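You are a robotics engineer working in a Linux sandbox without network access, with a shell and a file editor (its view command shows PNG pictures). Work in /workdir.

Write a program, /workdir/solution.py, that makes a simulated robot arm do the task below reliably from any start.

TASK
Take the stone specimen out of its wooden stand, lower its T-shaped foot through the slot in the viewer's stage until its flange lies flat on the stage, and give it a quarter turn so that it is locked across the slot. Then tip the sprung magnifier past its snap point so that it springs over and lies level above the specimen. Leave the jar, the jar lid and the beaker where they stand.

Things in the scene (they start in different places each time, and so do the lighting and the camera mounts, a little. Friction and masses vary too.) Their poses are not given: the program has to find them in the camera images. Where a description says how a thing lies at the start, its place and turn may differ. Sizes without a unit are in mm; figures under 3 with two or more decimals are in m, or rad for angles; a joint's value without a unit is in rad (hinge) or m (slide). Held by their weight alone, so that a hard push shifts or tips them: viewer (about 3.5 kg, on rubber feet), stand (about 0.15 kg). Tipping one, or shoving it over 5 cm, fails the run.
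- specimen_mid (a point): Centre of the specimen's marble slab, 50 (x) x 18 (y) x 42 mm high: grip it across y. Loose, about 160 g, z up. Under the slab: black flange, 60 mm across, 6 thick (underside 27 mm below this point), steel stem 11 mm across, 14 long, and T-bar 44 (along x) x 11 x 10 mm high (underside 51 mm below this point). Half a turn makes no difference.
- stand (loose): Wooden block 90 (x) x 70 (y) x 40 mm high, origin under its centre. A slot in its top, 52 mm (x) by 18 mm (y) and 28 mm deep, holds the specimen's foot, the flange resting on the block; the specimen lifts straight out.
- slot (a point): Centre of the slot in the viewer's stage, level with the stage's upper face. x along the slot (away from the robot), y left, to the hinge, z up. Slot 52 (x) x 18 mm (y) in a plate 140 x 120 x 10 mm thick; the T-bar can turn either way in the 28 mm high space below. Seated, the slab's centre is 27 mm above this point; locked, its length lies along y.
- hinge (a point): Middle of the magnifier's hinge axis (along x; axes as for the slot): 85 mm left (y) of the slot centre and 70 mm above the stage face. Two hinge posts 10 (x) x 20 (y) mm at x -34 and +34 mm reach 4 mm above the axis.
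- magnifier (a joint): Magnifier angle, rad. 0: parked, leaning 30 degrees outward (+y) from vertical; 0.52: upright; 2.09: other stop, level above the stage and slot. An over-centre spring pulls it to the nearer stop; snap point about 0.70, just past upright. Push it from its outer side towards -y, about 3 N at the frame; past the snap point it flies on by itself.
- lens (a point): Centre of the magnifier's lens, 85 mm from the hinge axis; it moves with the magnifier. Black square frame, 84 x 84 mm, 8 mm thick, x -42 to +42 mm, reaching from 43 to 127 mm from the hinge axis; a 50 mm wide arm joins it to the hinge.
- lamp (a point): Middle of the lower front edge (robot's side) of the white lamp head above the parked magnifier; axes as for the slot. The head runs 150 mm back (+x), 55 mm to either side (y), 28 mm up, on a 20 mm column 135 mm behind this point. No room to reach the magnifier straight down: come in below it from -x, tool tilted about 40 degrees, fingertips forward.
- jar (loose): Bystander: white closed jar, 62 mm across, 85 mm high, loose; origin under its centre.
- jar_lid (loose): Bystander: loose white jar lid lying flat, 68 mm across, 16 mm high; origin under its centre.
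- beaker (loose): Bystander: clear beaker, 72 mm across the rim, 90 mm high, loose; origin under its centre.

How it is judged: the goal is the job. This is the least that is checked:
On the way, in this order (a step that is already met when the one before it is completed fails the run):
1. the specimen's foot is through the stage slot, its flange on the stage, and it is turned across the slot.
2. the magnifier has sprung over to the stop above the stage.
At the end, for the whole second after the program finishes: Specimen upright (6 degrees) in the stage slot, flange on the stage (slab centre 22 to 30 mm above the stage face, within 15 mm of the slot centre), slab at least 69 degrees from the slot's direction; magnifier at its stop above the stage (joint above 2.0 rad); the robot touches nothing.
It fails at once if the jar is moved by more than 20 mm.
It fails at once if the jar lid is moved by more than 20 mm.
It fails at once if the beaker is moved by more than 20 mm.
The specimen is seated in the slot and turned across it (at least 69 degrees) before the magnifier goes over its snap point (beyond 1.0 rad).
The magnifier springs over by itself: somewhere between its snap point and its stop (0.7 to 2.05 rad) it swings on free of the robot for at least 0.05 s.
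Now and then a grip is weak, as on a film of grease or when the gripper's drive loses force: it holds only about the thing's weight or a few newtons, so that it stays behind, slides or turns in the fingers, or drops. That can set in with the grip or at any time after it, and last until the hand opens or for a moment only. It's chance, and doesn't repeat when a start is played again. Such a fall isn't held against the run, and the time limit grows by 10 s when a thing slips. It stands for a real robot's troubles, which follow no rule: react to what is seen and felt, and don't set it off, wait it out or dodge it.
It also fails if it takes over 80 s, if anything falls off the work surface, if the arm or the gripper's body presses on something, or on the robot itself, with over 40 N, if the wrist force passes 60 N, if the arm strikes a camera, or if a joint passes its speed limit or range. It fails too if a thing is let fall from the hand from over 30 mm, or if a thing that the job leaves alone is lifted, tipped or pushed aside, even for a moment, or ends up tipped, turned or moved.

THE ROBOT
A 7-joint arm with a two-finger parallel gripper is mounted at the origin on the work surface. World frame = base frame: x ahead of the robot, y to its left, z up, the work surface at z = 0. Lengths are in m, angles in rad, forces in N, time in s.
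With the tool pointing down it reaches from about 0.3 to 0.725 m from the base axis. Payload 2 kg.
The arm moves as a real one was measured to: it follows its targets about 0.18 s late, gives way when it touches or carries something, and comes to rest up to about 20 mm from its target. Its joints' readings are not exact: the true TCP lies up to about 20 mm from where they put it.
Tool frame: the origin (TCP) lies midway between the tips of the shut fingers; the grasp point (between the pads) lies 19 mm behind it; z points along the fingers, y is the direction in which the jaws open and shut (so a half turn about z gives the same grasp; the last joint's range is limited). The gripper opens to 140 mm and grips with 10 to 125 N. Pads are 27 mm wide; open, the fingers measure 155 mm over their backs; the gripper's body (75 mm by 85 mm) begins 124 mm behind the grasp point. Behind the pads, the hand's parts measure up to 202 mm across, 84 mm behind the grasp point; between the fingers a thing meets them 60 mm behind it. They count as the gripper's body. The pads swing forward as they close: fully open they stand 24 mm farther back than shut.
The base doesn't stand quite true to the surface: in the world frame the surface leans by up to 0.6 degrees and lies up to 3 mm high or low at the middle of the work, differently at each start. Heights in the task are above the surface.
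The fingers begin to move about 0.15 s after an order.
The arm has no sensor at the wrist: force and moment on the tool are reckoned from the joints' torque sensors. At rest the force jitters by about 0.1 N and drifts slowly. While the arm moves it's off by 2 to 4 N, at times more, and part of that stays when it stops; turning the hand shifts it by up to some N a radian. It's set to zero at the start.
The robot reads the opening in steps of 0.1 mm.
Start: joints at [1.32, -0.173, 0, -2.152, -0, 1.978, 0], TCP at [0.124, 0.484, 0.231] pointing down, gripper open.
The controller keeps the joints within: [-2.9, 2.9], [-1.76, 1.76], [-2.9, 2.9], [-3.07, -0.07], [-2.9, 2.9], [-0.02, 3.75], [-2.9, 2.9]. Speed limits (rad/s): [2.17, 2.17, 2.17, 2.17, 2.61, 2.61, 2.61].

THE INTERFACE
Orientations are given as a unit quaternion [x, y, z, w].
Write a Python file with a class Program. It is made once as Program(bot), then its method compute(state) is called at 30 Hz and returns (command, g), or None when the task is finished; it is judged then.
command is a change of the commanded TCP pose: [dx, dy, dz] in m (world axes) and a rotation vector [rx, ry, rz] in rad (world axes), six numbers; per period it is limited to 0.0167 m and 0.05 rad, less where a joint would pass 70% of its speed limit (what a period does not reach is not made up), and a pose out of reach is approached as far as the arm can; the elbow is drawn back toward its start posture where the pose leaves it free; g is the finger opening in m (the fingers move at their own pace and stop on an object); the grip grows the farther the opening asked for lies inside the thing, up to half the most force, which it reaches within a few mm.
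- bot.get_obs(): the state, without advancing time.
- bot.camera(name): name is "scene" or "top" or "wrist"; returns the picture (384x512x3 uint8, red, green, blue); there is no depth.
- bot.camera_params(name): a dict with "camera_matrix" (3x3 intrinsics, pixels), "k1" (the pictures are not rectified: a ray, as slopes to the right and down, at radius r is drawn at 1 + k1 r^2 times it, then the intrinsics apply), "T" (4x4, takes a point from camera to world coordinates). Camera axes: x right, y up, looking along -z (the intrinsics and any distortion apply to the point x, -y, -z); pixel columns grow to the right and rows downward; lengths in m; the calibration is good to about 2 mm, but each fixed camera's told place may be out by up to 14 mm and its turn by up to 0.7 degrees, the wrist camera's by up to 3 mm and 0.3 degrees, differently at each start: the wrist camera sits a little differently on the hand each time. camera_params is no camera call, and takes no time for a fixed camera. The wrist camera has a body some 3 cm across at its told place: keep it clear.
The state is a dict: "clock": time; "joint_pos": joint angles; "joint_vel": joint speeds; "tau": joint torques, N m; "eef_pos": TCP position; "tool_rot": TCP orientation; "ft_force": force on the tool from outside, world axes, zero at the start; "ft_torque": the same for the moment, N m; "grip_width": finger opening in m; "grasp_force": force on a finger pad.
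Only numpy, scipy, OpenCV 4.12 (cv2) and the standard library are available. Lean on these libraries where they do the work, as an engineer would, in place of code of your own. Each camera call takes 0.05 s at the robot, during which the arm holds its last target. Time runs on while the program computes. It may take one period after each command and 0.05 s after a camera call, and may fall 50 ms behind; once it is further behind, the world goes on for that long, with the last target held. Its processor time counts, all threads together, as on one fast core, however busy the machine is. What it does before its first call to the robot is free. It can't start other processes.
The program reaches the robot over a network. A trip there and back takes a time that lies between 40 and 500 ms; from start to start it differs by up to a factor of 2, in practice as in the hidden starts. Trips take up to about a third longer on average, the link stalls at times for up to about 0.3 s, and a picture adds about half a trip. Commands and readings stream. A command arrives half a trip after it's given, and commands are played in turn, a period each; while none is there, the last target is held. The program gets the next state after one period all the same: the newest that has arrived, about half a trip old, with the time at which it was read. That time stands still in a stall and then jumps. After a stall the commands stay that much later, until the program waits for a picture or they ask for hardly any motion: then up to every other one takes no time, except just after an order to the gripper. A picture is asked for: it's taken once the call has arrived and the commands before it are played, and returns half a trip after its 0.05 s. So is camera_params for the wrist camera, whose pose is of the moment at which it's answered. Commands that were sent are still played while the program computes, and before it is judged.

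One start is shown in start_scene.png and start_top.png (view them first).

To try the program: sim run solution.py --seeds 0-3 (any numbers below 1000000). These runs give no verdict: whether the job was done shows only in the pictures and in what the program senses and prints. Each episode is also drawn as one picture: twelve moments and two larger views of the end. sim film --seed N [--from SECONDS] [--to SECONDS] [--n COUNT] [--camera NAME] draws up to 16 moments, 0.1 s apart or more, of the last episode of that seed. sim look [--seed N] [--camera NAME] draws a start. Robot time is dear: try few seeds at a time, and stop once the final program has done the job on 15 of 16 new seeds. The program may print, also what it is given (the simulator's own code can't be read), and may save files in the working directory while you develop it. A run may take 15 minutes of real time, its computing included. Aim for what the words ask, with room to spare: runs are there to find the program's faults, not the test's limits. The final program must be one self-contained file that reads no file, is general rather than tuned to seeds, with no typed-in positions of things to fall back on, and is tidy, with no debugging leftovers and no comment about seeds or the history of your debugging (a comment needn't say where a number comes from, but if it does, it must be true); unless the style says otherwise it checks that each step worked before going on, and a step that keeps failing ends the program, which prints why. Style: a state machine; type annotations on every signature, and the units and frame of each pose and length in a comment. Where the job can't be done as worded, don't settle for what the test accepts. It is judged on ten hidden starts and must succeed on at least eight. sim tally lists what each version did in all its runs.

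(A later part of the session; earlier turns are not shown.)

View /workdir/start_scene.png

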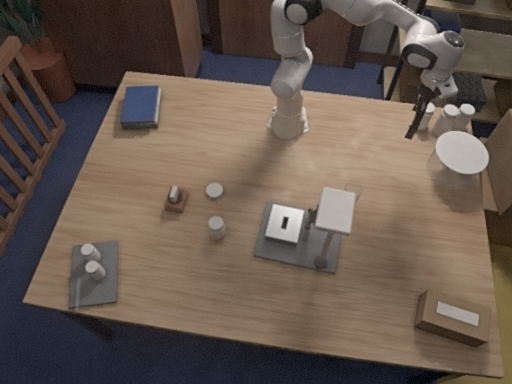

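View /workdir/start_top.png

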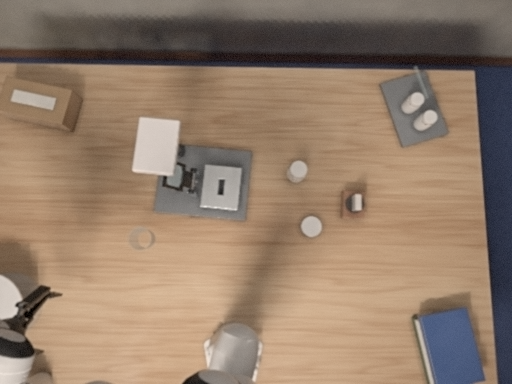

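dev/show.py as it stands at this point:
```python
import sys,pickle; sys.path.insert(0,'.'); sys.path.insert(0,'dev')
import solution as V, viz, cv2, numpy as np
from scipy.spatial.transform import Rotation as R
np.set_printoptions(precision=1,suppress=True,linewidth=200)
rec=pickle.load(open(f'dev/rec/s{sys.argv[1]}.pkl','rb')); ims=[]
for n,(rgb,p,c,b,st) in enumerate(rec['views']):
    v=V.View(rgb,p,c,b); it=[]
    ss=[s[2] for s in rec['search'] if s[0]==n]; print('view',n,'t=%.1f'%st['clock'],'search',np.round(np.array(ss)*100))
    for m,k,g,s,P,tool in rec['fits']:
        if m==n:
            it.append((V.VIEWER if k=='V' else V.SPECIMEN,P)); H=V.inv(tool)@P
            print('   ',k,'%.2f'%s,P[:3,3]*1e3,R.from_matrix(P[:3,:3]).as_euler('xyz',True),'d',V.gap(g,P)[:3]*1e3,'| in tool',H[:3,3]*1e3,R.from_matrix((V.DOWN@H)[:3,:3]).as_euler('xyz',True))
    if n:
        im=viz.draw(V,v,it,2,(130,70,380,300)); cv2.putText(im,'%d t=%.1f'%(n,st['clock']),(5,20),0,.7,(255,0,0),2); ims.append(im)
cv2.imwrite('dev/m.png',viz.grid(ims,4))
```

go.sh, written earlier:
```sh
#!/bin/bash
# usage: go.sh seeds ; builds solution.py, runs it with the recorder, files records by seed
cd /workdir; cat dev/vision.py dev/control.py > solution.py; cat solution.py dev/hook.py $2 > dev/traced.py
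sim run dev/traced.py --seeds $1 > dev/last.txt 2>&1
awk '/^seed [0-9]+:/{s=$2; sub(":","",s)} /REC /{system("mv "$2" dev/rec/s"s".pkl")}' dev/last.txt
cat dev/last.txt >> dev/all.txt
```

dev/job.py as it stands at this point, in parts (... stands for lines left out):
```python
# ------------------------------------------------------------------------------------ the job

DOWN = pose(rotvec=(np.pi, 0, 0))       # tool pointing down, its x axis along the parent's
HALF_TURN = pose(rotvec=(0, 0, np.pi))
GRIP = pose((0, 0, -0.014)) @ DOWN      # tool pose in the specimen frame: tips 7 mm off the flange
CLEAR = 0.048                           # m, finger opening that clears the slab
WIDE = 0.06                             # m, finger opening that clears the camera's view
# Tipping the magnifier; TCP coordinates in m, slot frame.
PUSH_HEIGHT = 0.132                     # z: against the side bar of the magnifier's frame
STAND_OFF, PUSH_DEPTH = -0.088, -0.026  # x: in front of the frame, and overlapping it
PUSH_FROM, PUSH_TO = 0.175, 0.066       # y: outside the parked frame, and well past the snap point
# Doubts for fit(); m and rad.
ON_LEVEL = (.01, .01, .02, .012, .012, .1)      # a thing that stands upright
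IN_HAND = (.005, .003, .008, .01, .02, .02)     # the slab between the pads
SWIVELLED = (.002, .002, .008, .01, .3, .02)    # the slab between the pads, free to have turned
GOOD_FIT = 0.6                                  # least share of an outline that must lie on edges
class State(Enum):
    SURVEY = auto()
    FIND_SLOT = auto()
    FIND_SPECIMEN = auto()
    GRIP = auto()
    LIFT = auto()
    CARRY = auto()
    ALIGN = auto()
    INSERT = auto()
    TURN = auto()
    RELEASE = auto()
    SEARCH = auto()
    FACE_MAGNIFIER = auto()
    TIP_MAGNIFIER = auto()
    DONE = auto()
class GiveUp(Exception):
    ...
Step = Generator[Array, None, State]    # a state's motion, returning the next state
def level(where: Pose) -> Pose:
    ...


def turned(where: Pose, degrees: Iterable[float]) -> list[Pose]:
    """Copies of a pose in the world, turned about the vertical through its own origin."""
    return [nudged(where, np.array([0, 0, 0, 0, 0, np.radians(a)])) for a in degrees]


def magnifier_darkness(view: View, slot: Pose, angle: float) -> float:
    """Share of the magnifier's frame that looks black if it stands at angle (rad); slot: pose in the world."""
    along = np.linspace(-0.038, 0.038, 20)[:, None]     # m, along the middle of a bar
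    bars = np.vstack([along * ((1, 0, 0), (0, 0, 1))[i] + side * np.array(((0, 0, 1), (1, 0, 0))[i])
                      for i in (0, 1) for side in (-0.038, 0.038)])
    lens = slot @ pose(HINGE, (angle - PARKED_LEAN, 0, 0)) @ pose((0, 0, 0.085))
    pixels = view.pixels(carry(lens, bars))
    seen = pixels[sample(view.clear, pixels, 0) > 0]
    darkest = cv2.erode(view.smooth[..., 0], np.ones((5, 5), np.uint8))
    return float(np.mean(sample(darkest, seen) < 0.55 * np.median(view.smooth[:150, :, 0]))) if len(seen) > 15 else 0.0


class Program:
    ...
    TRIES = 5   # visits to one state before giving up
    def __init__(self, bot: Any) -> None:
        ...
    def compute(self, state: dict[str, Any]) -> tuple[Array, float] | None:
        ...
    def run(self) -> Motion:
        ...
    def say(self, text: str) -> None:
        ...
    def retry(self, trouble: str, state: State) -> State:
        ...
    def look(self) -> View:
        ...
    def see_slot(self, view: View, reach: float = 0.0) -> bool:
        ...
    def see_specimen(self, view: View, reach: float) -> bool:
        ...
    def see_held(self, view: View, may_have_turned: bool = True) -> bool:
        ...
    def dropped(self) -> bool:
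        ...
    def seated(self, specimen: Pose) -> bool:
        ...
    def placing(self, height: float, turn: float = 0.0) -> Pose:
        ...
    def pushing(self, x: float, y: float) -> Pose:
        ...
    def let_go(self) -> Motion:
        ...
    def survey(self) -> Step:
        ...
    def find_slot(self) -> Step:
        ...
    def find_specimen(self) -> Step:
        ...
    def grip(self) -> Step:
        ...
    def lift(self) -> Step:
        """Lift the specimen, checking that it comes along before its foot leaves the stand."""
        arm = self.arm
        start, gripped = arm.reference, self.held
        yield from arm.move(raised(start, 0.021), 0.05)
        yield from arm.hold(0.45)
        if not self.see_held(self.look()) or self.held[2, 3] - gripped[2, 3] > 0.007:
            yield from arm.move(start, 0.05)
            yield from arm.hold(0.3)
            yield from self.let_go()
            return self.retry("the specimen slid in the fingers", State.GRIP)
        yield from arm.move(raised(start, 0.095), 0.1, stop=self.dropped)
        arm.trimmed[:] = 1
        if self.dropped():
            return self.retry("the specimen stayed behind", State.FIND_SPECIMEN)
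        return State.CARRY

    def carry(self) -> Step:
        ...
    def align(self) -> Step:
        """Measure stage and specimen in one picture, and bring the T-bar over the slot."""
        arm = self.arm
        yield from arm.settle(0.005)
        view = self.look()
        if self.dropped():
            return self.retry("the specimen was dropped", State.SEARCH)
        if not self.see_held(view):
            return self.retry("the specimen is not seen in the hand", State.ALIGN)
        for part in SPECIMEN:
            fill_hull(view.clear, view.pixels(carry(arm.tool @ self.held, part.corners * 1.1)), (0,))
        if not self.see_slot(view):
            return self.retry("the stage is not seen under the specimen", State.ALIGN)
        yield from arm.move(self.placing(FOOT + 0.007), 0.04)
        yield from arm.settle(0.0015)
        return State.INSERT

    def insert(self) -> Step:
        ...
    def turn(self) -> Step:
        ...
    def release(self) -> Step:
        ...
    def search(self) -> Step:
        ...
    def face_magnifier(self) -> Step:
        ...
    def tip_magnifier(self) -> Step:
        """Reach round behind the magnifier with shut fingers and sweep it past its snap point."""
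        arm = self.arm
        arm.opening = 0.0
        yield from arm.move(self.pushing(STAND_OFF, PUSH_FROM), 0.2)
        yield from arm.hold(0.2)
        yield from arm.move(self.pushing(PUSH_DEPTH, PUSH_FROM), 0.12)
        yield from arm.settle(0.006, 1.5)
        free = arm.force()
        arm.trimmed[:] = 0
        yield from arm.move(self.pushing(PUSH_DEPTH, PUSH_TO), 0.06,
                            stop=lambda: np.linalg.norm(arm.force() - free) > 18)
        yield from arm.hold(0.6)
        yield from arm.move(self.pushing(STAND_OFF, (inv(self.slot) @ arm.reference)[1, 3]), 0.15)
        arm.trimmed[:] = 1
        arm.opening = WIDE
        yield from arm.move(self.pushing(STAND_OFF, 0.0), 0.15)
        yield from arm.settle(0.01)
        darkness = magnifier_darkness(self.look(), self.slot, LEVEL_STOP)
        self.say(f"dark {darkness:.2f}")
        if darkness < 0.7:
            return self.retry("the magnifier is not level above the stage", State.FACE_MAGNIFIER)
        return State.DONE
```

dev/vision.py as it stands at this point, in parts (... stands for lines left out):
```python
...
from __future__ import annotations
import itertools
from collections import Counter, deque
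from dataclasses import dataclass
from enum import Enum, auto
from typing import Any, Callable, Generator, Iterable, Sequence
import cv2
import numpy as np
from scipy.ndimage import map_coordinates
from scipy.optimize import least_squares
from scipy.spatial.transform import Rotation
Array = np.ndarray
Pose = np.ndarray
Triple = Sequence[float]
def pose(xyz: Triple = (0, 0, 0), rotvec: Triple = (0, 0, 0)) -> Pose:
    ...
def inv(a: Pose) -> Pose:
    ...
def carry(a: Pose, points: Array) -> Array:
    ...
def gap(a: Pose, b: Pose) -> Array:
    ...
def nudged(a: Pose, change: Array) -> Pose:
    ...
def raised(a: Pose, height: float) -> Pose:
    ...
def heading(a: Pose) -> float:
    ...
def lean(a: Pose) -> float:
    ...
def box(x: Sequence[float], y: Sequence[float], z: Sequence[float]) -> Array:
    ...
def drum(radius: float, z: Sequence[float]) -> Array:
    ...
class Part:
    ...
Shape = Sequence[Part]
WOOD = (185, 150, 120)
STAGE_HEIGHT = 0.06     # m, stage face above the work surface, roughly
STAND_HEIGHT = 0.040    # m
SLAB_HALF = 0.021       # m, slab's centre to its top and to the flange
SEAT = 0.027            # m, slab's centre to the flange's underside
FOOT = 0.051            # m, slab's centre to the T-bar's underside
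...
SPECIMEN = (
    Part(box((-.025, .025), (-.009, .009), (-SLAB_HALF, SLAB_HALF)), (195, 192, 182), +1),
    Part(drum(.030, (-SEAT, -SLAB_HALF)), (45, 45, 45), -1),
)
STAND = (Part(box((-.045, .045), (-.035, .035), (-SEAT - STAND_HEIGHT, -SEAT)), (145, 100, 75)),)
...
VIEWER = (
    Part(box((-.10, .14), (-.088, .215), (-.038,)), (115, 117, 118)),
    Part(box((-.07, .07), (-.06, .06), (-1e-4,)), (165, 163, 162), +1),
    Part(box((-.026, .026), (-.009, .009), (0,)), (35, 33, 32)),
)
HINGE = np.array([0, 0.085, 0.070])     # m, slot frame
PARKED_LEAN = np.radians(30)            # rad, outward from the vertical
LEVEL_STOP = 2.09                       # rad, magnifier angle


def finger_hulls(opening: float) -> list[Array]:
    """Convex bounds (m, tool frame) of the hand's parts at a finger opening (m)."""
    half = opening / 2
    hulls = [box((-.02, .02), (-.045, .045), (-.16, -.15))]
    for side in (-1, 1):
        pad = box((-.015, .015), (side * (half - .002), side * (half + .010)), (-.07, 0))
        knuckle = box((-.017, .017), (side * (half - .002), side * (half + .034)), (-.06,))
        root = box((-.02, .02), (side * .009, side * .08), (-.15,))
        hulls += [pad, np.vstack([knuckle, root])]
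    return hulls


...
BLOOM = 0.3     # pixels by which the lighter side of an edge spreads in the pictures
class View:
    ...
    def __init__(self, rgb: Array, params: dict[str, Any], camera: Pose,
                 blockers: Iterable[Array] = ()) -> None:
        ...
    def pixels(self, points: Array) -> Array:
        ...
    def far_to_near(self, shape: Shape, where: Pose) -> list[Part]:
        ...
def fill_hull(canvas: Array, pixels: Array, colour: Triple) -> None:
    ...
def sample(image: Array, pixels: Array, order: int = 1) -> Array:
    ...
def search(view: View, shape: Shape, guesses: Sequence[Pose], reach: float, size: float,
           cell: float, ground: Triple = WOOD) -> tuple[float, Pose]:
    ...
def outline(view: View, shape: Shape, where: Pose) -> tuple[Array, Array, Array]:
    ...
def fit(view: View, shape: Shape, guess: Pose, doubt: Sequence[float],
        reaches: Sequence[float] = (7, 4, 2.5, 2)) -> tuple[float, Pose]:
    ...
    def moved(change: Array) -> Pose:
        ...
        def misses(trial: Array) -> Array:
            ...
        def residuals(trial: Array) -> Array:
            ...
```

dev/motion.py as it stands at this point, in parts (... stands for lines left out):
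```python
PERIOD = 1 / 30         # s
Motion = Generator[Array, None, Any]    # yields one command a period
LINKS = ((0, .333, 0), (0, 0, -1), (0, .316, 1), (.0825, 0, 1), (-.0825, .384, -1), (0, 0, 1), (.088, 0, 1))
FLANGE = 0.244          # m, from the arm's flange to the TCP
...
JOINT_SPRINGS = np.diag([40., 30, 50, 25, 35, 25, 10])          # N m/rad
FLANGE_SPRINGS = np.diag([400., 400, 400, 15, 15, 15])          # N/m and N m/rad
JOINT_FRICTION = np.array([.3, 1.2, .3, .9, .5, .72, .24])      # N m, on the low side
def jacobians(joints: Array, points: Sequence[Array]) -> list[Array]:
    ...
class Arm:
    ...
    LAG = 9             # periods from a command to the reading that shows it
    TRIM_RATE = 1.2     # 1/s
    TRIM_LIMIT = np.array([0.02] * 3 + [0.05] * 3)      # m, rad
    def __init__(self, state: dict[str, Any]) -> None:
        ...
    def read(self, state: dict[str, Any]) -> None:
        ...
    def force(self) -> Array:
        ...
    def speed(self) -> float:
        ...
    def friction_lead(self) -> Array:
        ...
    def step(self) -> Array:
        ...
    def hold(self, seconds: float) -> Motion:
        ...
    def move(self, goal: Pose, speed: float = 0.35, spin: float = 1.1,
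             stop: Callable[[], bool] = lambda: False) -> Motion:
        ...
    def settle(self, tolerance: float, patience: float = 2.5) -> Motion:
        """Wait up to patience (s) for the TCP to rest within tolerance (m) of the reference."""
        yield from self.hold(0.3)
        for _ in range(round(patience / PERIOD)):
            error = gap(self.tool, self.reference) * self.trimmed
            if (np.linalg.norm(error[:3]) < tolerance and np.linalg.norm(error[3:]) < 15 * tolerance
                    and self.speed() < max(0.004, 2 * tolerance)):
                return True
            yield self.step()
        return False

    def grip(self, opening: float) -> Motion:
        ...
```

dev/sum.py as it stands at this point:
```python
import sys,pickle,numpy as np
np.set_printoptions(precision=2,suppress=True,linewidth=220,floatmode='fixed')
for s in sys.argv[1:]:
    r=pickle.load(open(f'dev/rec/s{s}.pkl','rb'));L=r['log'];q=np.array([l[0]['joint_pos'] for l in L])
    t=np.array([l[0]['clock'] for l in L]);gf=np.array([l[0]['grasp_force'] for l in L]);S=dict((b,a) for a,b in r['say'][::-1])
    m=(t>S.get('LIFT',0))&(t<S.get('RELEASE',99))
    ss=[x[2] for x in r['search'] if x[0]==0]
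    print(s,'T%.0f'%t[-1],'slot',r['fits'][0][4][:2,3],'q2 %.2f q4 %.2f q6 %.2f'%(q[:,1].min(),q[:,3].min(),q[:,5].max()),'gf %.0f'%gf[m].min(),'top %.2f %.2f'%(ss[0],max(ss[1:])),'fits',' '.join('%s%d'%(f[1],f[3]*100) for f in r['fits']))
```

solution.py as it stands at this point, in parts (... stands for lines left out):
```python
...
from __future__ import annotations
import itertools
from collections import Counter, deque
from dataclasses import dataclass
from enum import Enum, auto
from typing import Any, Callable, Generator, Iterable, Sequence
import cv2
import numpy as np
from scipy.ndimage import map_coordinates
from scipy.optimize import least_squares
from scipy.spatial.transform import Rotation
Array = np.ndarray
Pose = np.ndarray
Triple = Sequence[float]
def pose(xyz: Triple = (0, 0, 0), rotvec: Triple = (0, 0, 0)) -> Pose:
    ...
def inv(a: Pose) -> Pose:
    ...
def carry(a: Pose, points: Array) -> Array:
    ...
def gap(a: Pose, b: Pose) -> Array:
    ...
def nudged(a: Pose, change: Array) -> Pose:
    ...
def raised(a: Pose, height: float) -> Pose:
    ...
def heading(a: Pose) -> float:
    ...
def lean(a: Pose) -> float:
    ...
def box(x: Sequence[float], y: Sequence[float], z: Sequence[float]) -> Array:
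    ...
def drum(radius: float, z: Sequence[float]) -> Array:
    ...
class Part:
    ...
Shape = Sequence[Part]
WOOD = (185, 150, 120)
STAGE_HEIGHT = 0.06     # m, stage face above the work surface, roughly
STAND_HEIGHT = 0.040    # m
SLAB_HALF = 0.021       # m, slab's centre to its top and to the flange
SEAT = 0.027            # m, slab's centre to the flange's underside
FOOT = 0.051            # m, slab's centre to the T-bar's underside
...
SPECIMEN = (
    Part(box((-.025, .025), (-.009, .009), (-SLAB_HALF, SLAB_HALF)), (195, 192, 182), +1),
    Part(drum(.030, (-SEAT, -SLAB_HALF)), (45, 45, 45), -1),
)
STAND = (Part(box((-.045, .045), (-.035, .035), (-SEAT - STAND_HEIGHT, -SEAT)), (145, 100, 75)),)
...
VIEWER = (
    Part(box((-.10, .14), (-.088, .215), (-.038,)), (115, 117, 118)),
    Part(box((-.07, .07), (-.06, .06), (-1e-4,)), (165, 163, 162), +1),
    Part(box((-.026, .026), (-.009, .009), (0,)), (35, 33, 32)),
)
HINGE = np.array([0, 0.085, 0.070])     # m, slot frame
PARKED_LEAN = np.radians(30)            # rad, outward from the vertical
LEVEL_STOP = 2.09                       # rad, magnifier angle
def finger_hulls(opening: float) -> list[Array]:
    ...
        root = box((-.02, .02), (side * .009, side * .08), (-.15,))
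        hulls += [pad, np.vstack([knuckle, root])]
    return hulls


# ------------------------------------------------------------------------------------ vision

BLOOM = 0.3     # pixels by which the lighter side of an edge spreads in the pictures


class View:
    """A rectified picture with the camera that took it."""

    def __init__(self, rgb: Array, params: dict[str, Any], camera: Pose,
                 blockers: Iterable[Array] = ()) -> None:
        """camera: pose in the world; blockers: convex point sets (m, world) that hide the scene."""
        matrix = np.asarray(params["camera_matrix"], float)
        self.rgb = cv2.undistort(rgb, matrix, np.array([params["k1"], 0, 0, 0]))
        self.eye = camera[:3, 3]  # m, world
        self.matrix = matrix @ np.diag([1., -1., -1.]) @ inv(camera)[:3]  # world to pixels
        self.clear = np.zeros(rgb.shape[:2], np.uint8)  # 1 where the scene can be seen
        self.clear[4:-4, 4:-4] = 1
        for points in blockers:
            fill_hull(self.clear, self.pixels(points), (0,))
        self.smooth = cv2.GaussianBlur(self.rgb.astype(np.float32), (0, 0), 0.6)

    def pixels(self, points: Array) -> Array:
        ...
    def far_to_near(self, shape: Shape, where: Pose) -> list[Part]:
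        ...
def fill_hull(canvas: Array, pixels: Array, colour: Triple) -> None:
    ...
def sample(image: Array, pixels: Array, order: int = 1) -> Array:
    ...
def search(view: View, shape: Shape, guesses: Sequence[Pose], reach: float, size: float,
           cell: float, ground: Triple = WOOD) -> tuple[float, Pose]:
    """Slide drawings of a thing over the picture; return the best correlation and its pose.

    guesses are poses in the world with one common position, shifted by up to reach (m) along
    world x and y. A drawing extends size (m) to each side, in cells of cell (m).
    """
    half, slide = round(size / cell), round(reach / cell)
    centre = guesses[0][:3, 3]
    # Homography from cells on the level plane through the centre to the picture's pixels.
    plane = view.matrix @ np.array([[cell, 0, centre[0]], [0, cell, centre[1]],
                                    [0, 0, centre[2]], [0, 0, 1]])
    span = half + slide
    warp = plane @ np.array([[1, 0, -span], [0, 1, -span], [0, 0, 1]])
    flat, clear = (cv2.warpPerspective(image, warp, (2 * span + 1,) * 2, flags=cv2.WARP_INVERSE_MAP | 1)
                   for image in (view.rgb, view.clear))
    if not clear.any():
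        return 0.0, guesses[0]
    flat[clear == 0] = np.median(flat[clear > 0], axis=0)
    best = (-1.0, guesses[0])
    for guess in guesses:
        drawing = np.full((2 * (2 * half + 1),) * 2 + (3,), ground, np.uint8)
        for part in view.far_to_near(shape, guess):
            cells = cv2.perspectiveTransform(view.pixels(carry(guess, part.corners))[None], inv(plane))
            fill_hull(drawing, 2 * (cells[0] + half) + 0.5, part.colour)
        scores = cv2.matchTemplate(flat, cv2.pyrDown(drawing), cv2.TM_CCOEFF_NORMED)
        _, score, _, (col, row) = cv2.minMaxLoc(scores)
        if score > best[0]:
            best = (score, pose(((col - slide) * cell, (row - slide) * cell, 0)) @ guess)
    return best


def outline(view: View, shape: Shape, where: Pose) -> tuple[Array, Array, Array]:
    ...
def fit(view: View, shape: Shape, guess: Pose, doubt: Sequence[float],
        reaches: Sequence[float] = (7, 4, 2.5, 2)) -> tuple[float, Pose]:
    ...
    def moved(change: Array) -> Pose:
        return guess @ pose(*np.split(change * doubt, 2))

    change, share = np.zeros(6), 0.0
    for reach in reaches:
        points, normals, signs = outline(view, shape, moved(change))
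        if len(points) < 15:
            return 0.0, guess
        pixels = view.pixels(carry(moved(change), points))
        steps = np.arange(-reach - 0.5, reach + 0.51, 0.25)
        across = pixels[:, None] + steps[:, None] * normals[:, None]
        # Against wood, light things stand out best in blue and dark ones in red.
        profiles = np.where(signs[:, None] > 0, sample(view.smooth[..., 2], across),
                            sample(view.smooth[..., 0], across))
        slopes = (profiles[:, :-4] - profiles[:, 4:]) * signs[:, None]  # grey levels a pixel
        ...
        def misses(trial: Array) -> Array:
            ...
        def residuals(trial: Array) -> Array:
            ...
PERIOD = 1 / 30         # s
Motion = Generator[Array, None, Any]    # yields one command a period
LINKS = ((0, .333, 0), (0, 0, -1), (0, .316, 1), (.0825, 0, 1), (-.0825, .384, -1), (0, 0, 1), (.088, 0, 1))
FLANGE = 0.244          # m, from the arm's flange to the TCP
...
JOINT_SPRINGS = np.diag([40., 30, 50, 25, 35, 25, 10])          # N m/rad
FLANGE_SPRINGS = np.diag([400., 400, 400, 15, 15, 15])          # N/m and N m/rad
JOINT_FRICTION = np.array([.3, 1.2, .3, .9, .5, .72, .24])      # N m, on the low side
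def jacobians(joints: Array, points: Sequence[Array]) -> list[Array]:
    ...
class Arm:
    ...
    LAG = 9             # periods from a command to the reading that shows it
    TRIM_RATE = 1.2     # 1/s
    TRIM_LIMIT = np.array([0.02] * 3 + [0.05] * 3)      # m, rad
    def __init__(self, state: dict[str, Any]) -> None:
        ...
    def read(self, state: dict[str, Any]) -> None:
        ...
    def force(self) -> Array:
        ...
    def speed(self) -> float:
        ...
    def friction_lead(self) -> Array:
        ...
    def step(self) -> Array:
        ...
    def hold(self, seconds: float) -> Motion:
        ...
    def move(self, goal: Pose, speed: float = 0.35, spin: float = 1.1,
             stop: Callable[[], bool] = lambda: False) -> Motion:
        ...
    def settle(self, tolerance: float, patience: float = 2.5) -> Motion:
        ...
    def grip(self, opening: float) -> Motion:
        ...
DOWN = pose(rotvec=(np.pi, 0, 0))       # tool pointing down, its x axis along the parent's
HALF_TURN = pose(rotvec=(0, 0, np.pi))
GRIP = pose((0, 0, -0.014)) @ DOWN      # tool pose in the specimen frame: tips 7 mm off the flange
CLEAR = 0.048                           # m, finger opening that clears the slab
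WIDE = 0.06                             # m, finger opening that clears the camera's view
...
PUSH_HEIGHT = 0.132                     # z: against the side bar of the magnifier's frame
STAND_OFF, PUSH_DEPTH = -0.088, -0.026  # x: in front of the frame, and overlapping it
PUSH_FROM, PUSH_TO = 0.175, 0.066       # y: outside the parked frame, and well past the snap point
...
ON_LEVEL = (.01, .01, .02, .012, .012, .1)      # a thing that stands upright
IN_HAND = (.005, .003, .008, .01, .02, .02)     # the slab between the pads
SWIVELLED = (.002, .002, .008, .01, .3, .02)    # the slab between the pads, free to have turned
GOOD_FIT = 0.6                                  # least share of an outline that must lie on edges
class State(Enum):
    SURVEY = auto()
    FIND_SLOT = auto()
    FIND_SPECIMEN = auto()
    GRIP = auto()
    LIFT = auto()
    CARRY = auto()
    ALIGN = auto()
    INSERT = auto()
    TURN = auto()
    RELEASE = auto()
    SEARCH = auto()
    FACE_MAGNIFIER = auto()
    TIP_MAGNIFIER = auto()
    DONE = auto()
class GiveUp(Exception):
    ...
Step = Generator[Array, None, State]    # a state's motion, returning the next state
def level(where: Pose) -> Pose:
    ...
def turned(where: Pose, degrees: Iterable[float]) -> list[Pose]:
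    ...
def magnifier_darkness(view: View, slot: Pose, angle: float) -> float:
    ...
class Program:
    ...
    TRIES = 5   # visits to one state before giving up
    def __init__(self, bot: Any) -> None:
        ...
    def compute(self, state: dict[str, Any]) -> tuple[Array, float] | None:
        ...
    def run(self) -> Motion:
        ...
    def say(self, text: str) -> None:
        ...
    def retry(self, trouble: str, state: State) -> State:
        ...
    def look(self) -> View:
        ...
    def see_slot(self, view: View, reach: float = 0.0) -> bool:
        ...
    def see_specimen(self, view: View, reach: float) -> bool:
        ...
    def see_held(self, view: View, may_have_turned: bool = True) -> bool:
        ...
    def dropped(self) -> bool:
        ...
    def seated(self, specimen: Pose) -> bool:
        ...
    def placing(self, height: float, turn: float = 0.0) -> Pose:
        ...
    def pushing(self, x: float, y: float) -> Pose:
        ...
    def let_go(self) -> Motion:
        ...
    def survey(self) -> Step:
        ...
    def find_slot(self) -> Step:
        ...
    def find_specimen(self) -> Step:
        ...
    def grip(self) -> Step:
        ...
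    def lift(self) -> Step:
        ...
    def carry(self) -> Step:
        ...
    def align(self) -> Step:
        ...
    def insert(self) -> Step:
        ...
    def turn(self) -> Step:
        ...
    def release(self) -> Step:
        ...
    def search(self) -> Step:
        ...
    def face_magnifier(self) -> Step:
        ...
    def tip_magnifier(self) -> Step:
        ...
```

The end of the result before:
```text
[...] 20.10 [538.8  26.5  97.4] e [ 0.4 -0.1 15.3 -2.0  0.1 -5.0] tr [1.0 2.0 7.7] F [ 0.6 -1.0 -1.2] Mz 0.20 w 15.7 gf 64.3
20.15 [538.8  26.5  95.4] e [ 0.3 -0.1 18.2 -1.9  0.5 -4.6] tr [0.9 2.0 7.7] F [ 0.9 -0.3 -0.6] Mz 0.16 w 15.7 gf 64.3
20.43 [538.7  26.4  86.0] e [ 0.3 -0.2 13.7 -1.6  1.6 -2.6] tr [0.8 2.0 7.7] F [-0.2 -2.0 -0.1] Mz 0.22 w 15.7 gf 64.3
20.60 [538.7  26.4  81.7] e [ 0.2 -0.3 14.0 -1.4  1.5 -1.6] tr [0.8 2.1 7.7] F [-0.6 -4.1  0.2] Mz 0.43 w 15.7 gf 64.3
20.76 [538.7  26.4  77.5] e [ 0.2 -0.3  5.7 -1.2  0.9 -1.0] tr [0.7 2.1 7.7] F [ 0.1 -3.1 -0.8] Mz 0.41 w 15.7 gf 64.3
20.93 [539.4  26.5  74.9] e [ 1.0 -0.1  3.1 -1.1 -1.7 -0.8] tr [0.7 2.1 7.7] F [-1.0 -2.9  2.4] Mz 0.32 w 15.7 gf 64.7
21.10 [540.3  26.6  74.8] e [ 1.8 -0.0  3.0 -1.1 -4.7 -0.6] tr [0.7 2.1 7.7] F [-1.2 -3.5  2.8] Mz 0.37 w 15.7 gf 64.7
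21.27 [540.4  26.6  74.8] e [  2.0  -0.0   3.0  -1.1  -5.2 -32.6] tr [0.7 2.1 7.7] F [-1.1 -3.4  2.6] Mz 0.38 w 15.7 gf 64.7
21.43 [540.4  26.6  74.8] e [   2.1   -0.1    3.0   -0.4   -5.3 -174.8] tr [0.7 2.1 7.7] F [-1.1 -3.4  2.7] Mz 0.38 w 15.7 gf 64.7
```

```bash
cd /workdir; python3 - <<'E'
s=open('dev/job.py').read()
a=s.index("def magnifier_darkness"); b=s.index("class Program")
s=s[:a]+s[b:]
a=s.index("        darkness = magn"); b=s.index('            return self.retry("the magnifier is not level')
s=s[:a]+'''        expected = self.slot @ LEVEL_LENS
        share, found = fit(self.look(), LENS_FRAME, expected, (.004, .004, .004, .01, .01, .02))
        if share < GOOD_FIT or np.linalg.norm(gap(expected, found)[:3]) > 0.009:
'''+s[b:]
s=s.replace('''        if not self.see_held(self.look()) or self.held[2, 3] - gripped[2, 3] > 0.007:
''','''        slid = not self.see_held(self.look()) or self.held[2, 3] - gripped[2, 3] > 0.005
        if slid or arm.state["grasp_force"] < FIRM_GRIP:
''').replace('self.retry("the specimen slid in the fingers", State.GRIP)','self.retry("the specimen slid in the fingers" if slid else "the grip is weak", State.GRIP)')
s=s.replace("# Tipping the magnifier;","FIRM_GRIP = 45                          # N on a pad; a sound grip gives about 62\n# Tipping the magnifier;")
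s=s.replace("yield from arm.settle(0.005)\n        view","yield from arm.settle(0.008)\n        view")
open('dev/job.py','w').write(s)
s=open('dev/vision.py').read()
a=s.index("HINGE ="); b=s.index("\n\ndef finger_hulls")
s=s[:a]+'''# The lamp's head, to be kept clear of, begins at about x = -0.02, y = 0.10, z = 0.235.
LEVEL_LENS = pose((0, 0, 0.070))    # the lens, with the magnifier at its stop above the stage

# About the lens's centre, z along its axis.
LENS_FRAME = (Part(box((-.042, .042), (-.042, .042), (-.004, .004)), (45, 45, 45), -1),)
'''+s[b:]
open('dev/vision.py','w').write(s)
s=open('dev/motion.py').read()
s=s.replace('''within tolerance (m) of the reference."""''','''within tolerance (m) of the reference.

        Height matters less, and is allowed twice the tolerance.
        """''').replace("error = gap(self.tool, self.reference) * self.trimmed\n","error = gap(self.tool, self.reference) * self.trimmed * (1, 1, 0.5, 1, 1, 1)\n")
open('dev/motion.py','w').write(s)
E
cat > dev/brief.sh <<'E'
grep -v -e REC -e drawn dev/last.txt | awk '/^seed/{printf "\n%s",$0;next}/peaks/{sub(/.*limit\): /," ");printf "%s\n",$0;next}{gsub(/  +/," ");sub(/ s /," ");printf "%s;",$0}' | sed 's/Done: the spec[^;]*/DONE/; s/printed:;//'; echo
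E
dev/go.sh 10-19; sh dev/brief.sh; python3 dev/sum.py {10..19}
```

```text

seed 10: ran (38.13 s, 0.33 s of it while the program computed) {'wrist_N': 5.05, 'joint_speed': 0.62}
  0.1 SURVEY; 2.6 FIND_SLOT; 4.3 FIND_SPECIMEN; 7.2 GRIP; 11.1 LIFT; 13.6 CARRY; 16.1 ALIGN; 18.4 INSERT; 20.2 TURN; 22.9 RELEASE; 25.1 turned 88 degrees, 2 mm off centre, 26 mm up; 25.1 FACE_MAGNIFIER; 28.2 TIP_MAGNIFIER; 36.4 DONE;
seed 11: ran (40.63 s, 0.38 s of it while the program computed) {'wrist_N': 5.29, 'joint_speed': 0.7}
  0.1 SURVEY; 3.0 FIND_SLOT; 4.9 FIND_SPECIMEN; 7.2 GRIP; 12.1 LIFT; 14.5 CARRY; 16.6 ALIGN; 20.7 INSERT; 22.6 TURN; 25.3 RELEASE; 27.5 turned 91 degrees, 2 mm off centre, 28 mm up; 27.5 FACE_MAGNIFIER; 30.6 TIP_MAGNIFIER; 38.8 DONE;
seed 12: ran (38.83 s, 0.33 s of it while the program computed) {'wrist_N': 5.78, 'joint_speed': 0.48}
  0.1 SURVEY; 2.6 FIND_SLOT; 4.5 FIND_SPECIMEN; 7.2 GRIP; 11.9 LIFT; 14.3 CARRY; 17.0 ALIGN; 19.2 INSERT; 21.0 TURN; 23.6 RELEASE; 25.8 turned 89 degrees, 2 mm off centre, 28 mm up; 25.8 FACE_MAGNIFIER; 28.6 TIP_MAGNIFIER; 37.0 DONE;
seed 13: ran (38.96 s, 0.38 s of it while the program computed) {'wrist_N': 5.4, 'joint_speed': 0.46}
  0.0 SURVEY; 2.7 FIND_SLOT; 4.2 FIND_SPECIMEN; 6.8 GRIP; 11.4 LIFT; 13.8 CARRY; 16.4 ALIGN; 19.5 INSERT; 21.4 TURN; 24.1 RELEASE; 26.8 turned 90 degrees, 2 mm off centre, 27 mm up; 26.8 FACE_MAGNIFIER; 29.7 TIP_MAGNIFIER; 37.3 DONE;
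seed 14: ran (37.73 s, 0.35 s of it while the program computed) {'wrist_N': 5.57, 'joint_speed': 0.45}
  0.1 SURVEY; 2.9 FIND_SLOT; 4.5 FIND_SPECIMEN; 6.3 GRIP; 10.8 LIFT; 13.2 CARRY; 15.3 ALIGN; 17.8 INSERT; 19.7 TURN; 22.4 RELEASE; 25.0 turned 89 degrees, 3 mm off centre, 28 mm up; 25.0 FACE_MAGNIFIER; 27.9 TIP_MAGNIFIER; 36.0 DONE;
seed 15: ran (38.03 s, 0.34 s of it while the program computed) {'wrist_N': 5.73, 'joint_speed': 0.63}
  0.1 SURVEY; 2.4 FIND_SLOT; 4.1 FIND_SPECIMEN; 6.0 GRIP; 10.9 LIFT; 13.3 CARRY; 15.5 ALIGN; 18.1 INSERT; 19.9 TURN; 22.6 RELEASE; 24.7 turned 89 degrees, 4 mm off centre, 27 mm up; 24.7 FACE_MAGNIFIER; 27.6 TIP_MAGNIFIER; 36.1 DONE;
seed 16: ran (39.43 s, 0.35 s of it while the program computed) {'wrist_N': 5.28, 'joint_speed': 0.7}
  0.1 SURVEY; 2.8 FIND_SLOT; 4.5 FIND_SPECIMEN; 7.3 GRIP; 11.7 LIFT; 14.2 CARRY; 16.8 ALIGN; 19.6 INSERT; 21.4 TURN; 24.1 RELEASE; 26.4 turned 90 degrees, 2 mm off centre, 29 mm up; 26.4 FACE_MAGNIFIER; 29.4 TIP_MAGNIFIER; 37.4 DONE;
seed 17: ran (38.7 s, 0.31 s of it while the program computed) {'wrist_N': 5.24, 'joint_speed': 0.47}
  0.1 SURVEY; 2.9 FIND_SLOT; 4.6 FIND_SPECIMEN; 6.6 GRIP; 11.4 LIFT; 13.8 CARRY; 15.8 ALIGN; 18.8 INSERT; 20.6 TURN; 23.3 RELEASE; 25.7 turned 90 degrees, 3 mm off centre, 27 mm up; 25.7 FACE_MAGNIFIER; 28.6 TIP_MAGNIFIER; 36.9 DONE;
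seed 18: ran (36.58 s, 0.33 s of it while the program computed) {'wrist_N': 5.17, 'joint_speed': 0.7}
  0.1 SURVEY; 2.6 FIND_SLOT; 4.5 FIND_SPECIMEN; 6.7 GRIP; 10.9 LIFT; 13.2 CARRY; 15.3 ALIGN; 17.5 INSERT; 19.3 TURN; 22.0 RELEASE; 24.1 turned 90 degrees, 2 mm off centre, 26 mm up; 24.1 FACE_MAGNIFIER; 26.9 TIP_MAGNIFIER; 34.9 DONE;
seed 19: ran (38.69 s, 0.29 s of it while the program computed) {'wrist_N': 5.47, 'joint_speed': 0.71}
  0.1 SURVEY; 2.4 FIND_SLOT; 4.5 FIND_SPECIMEN; 6.5 GRIP; 11.6 LIFT; 14.0 CARRY; 16.2 ALIGN; 19.2 INSERT; 21.0 TURN; 23.7 RELEASE; 26.0 turned 90 degrees, 4 mm off centre, 28 mm up; 26.0 FACE_MAGNIFIER; 28.9 TIP_MAGNIFIER; 36.9 DONE;10 run;
10 T36 slot [0.62 0.07] q2 -0.46 q4 -2.79 q6 3.00 gf 63 top 0.81 0.81 fits V100 S97 S90 S78 S78 S94 V100 V100 S98 V95 S100
11 T38 slot [ 0.68 -0.04] q2 -0.52 q4 -2.74 q6 3.21 gf 62 top 0.83 0.79 fits V100 S98 S96 S87 S74 S93 V100 V100 S98 V86 S87
12 T37 slot [0.58 0.03] q2 -0.59 q4 -2.84 q6 3.04 gf 63 top 0.71 0.76 fits V100 S92 S97 S91 S88 S97 V100 V100 S97 V100 S100
13 T37 slot [ 0.61 -0.02] q2 -0.56 q4 -2.84 q6 3.13 gf 62 top 0.75 0.86 fits V100 S100 S97 S84 S80 S97 V100 V100 S80 V96 S100
14 T36 slot [ 0.56 -0.07] q2 -0.78 q4 -2.86 q6 2.94 gf 62 top 0.70 0.66 fits V100 S93 S86 S74 S79 S91 V100 V100 S94 V100 S98
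15 T36 slot [0.58 0.15] q2 -0.48 q4 -2.73 q6 2.76 gf 61 top 0.74 0.67 fits V100 S69 S89 S72 S71 S89 V100 V100 S92 V85 S96
16 T37 slot [0.67 0.07] q2 -0.43 q4 -2.75 q6 3.17 gf 64 top 0.78 0.71 fits V100 S97 S92 S85 S75 S80 V100 V100 S100 V85 S87
17 T36 slot [ 0.66 -0.04] q2 -0.54 q4 -2.80 q6 3.19 gf 62 top 0.77 0.82 fits V100 S89 S87 S74 S76 S90 V100 V100 S93 V95 S100
18 T35 slot [0.64 0.09] q2 -0.46 q4 -2.74 q6 3.00 gf 64 top 0.72 0.80 fits V100 S87 S90 S98 S87 S94 V100 V100 S98 V91 S88
19 T37 slot [0.65 0.10] q2 -0.35 q4 -2.69 q6 3.00 gf 62 top 0.78 0.75 fits V100 S82 S96 S93 S82 S92 V100 V100 S97 V100 S90
```

```bash
cd /workdir; python3 dev/show.py 15; python3 - <<'E'
import sys,pickle; sys.path.insert(0,'.'); sys.path.insert(0,'dev')
import solution as V, viz, cv2, numpy as np
ims=[]
for sd,n in [(15,2),(15,3),(15,4),(15,5),(14,2),(14,4),(17,4),(11,5),(19,2),(16,6),(13,7),(10,4)]:
    rec=pickle.load(open(f'dev/rec/s{sd}.pkl','rb'));v=V.View(*rec['views'][n][:4])
    P=[f[4] for f in rec['fits'] if f[0]==n and f[1]=='S'][0];c=v.pixels(P[None,:3,3])[0].astype(int)
    v.clear[:]=v.clear
    ims.append(viz.draw(V,v,[(V.SPECIMEN,P)],4,(c[0]-60,c[1]-60,c[0]+60,c[1]+55)))
cv2.imwrite('dev/m.png',viz.grid(ims,4))
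E
```

View /workdir/dev/m.png

```text
view 0 t=0.1 search [74. 31. 67. 44. 36. 61. 42. 38. 44.]
view 1 t=4.1 search [70.]
    V 1.00 [577.1 153.5  59.1] [ -0.   -0.1 -12.3] d [ 1.1  1.5 -0.9] | in tool [34.8 -7.  95.8] [ 0.5  0.2 -2.2]
view 2 t=6.0 search [66.]
    S 0.69 [ 471.8 -148.9   69.5] [ -0.6  -0.2 -10.2] d [-1.2  1.1  2.5] | in tool [15.1 18.7 83.3] [-0.6 -0.4  4.5]
view 3 t=7.8 search [74.]
    S 0.89 [ 472.  -149.1   68. ] [-0.2 -0.2 -9.4] d [ 0.2 -0.2 -1.5] | in tool [ 0.9 -1.1 35.5] [ 0.6 -0.2  0.7]
view 4 t=10.9 search []
    S 0.73 [ 470.1 -151.7   70. ] [-0.5 -0.8 -8.9] d [-3.3 -3.   2.6] | in tool [ -2.7   3.5 -16.6] [-0.4 -0.5  0.5]
view 5 t=12.3 search []
    S 0.71 [ 469.6 -151.3   88.6] [ -0.3  -1.7 -10. ] d [ 0.1 -0.7 -0.1] | in tool [ -2.5   4.2 -16.6] [-0.5 -1.4 -0.6]
view 6 t=16.3 search []
    S 0.89 [579.3 154.4 130.7] [  0.1  -0.1 -11.2] d [0.3 0.5 0.6] | in tool [ -2.4   3.7 -17.1] [-0.4 -1.4 -0.1]
    V 1.00 [578.  152.7  58.2] [  0.   -0.4 -12.3] d [ 0.9 -0.9 -0.9] | in tool [-1.7  6.3 55.4] [-0.4 -1.6 -1.3]
view 7 t=24.7 search [52. 68.]
    V 1.00 [581.  155.3  53.4] [  0.8  -0.  -12.2] d [ 1.   2.6 -4.8] | in tool [-0.4  8.  94.6] [  1.2  -0.6 -88.7]
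    S 0.92 [577.8 152.4  80.8] [-1.  -0.3 76.3] d [-0.1 -0.6 -3.9] | in tool [-4.1  5.3 67.2] [-1.6 -0.8 -0.2]
view 8 t=27.6 search [60.]
    V 0.86 [573.  163.   57.2] [  0.3   0.8 -12. ] d [-1.9  1.8  3.8] | in tool [ -1.3  -4.3 153.9] [-0.4 33.7 -0.1]
view 9 t=36.1 search []
    S 0.96 [571.3 162.7 133.1] [  0.3   0.1 -12.1] d [-2.5  0.2  5.9] | in tool [42.3  1.3 95.9] [-0.4 32.  -0.4]
```

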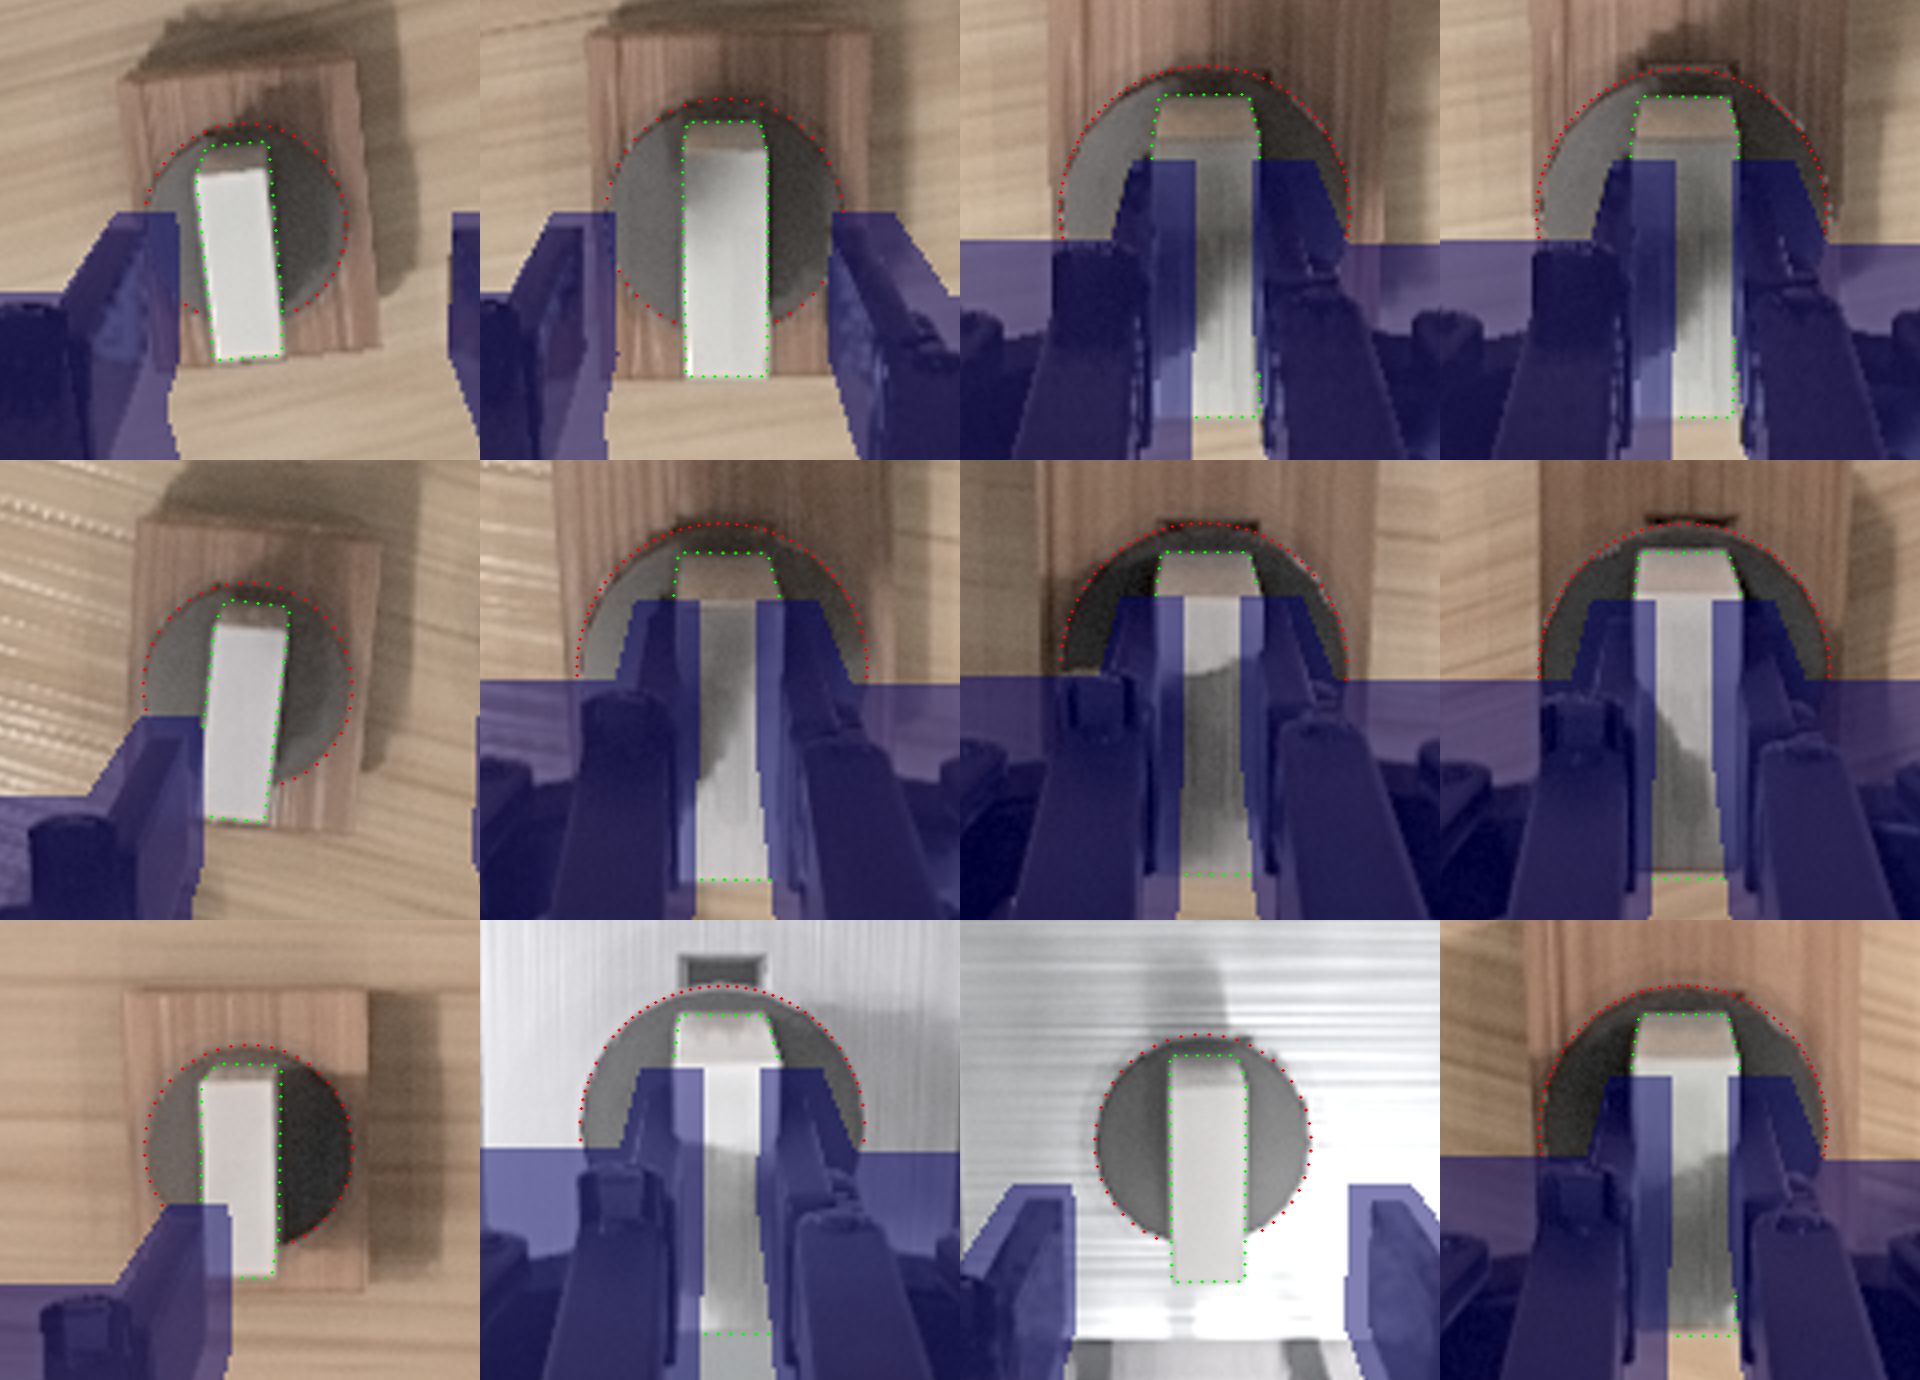

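```bash
cd /workdir; python3 - <<'E'
s=open('dev/vision.py').read()
s=s.replace('''        self.smooth = cv2.GaussianBlur(self.rgb.astype(np.float32), (0, 0), 0.6)
''','''        # Steel, marble and black paint are grey, even in glare, and wood is warm: so light things
        # stand out best in blue, and dark things in an exaggerated red.
        red, _, blue = cv2.split(cv2.GaussianBlur(self.rgb.astype(np.float32), (0, 0), 0.6))
        self.cool, self.warm = blue, red + WARMTH * (red - blue)
''')
s=s.replace('''        # Against wood, light things stand out best in blue and dark ones in red.
        profiles = np.where(signs[:, None] > 0, sample(view.smooth[..., 2], across),
                            sample(view.smooth[..., 0], across))
''','''        profiles = np.where(signs[:, None] > 0, sample(view.cool, across), sample(view.warm, across))
''')
s=s.replace("BLOOM = 0.3 ","WARMTH = 0.8\nTONES = np.array([[0, 1, 0], [2, 0, -2.]])\nBLOOM = 0.3 ")
s=s.replace("    best = (-1.0, guesses[0])\n","    flat = cv2.transform(flat.astype(np.float32), TONES)\n    best = (-1.0, guesses[0])\n")
s=s.replace("        scores = cv2.matchTemplate(flat, cv2.pyrDown(drawing), cv2.TM_CCOEFF_NORMED)","        template = cv2.transform(cv2.pyrDown(drawing).astype(np.float32), TONES)\n        scores = cv2.matchTemplate(flat, template, cv2.TM_CCOEFF_NORMED)")
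open('dev/vision.py','w').write(s)
E
cat dev/vision.py dev/motion.py dev/job.py > solution.py
cat > dev/a9.py <<'E'
import sys,pickle; sys.path.insert(0,'.')
import solution as V, cv2, numpy as np
np.set_printoptions(precision=2,suppress=True,linewidth=220)
seeds=[2,3,4,5,6,7]+list(range(10,20));recs=[pickle.load(open(f'dev/rec/s{s}.pkl','rb')) for s in seeds]
for w in(0,.5,1,1.5):
    V.WARMTH=w;o=[];dz=[]
    for r in recs:
        F=[f for f in r['fits'] if f[1]=='S'][:6];z=[];row=[]
        for i,(m,k,g,s,P,t) in enumerate(F):
            s,Q=V.fit(V.View(*r['views'][m][:4]),V.SPECIMEN,g,V.IN_HAND if i in(2,3,4) else V.ON_LEVEL);row.append(s);z.append((V.inv(t)@Q)[2,3]*1e3)
        o.append(row);dz.append([z[3]-z[2],z[4]-z[2]])
    print(w,np.min(o,0),np.mean(o,0),np.abs(dz).max(0),np.std(dz,0))
for c in(0,1.5,2.5,4):
  for fl in(45,75):
    V.TONES=np.array([[0,1,0],[c,0,-c]],float);S=(V.SPECIMEN[0],V.Part(V.SPECIMEN[1].corners,(fl,)*3,-1));T=[];Fa=[];vs=[]
    for r in recs:
        v=V.View(*r['views'][0][:4]);true=r['fits'][1][4][:2,3]
        rs=[V.search(v,S+V.STAND,V.turned(V.pose((x,y,.067)),range(-90,90,15)),.12,.06,.003) for x in(.38,.62) for y in np.arange(-.48,.25,.24)]
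        d=np.array([np.linalg.norm(P[:2,3]-true) for s,P in rs]);sc=np.array([s for s,P in rs]);T.append(sc[d<.05].max());Fa.append(sc[d>.08].max())
        if fl==45:
            s,P=V.search(v,V.VIEWER,V.turned(V.pose((.5,0,.06)),range(-45,46,5)),.35,.15,.005);vs.append((s,np.linalg.norm(P[:2,3]-r['fits'][0][4][:2,3]),abs(V.heading(P)-V.heading(r['fits'][0][4]))))
    print(c,fl,'true min %.2f false max %.2f min margin %.2f'%(min(T),max(Fa),min(np.array(T)-Fa)),(np.min(vs,0),np.max(vs,0)) if vs else '')
E
python3 dev/a9.py
```

```text
0 [0.69 0.87 0.73 0.71 0.81 0.8 ] [0.93 0.93 0.87 0.81 0.92 0.94] [2.88 4.38] [0.88 1.99]
0.5 [0.69 0.87 0.74 0.76 0.81 0.8 ] [0.93 0.94 0.87 0.82 0.92 0.94] [2.98 4.28] [0.98 1.98]
1 [0.7  0.88 0.72 0.78 0.81 0.8 ] [0.94 0.94 0.88 0.84 0.92 0.94] [2.35 4.04] [0.9  1.83]
1.5 [0.73 0.88 0.73 0.79 0.81 0.8 ] [0.94 0.95 0.9  0.84 0.92 0.94] [2.25 3.94] [0.92 1.81]
0 45 true min 0.66 false max 0.62 min margin 0.06 (array([0.54, 0.01, 0.01]), array([0.83, 0.04, 0.13]))
0 75 true min 0.65 false max 0.65 min margin 0.03 
1.5 45 true min 0.70 false max 0.66 min margin 0.05 (array([0.7 , 0.01, 0.01]), array([0.9 , 0.04, 0.06]))
1.5 75 true min 0.68 false max 0.67 min margin 0.02 
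2.5 45 true min 0.73 false max 0.71 min margin 0.04 (array([0.8 , 0.01, 0.01]), array([0.94, 0.04, 0.06]))
2.5 75 true min 0.72 false max 0.76 min margin 0.02 
4 45 true min 0.77 false max 0.80 min margin 0.03 (array([0.88, 0.01, 0.01]), array([0.96, 0.04, 0.05]))
4 75 true min 0.76 false max 0.83 min margin -0.00
```

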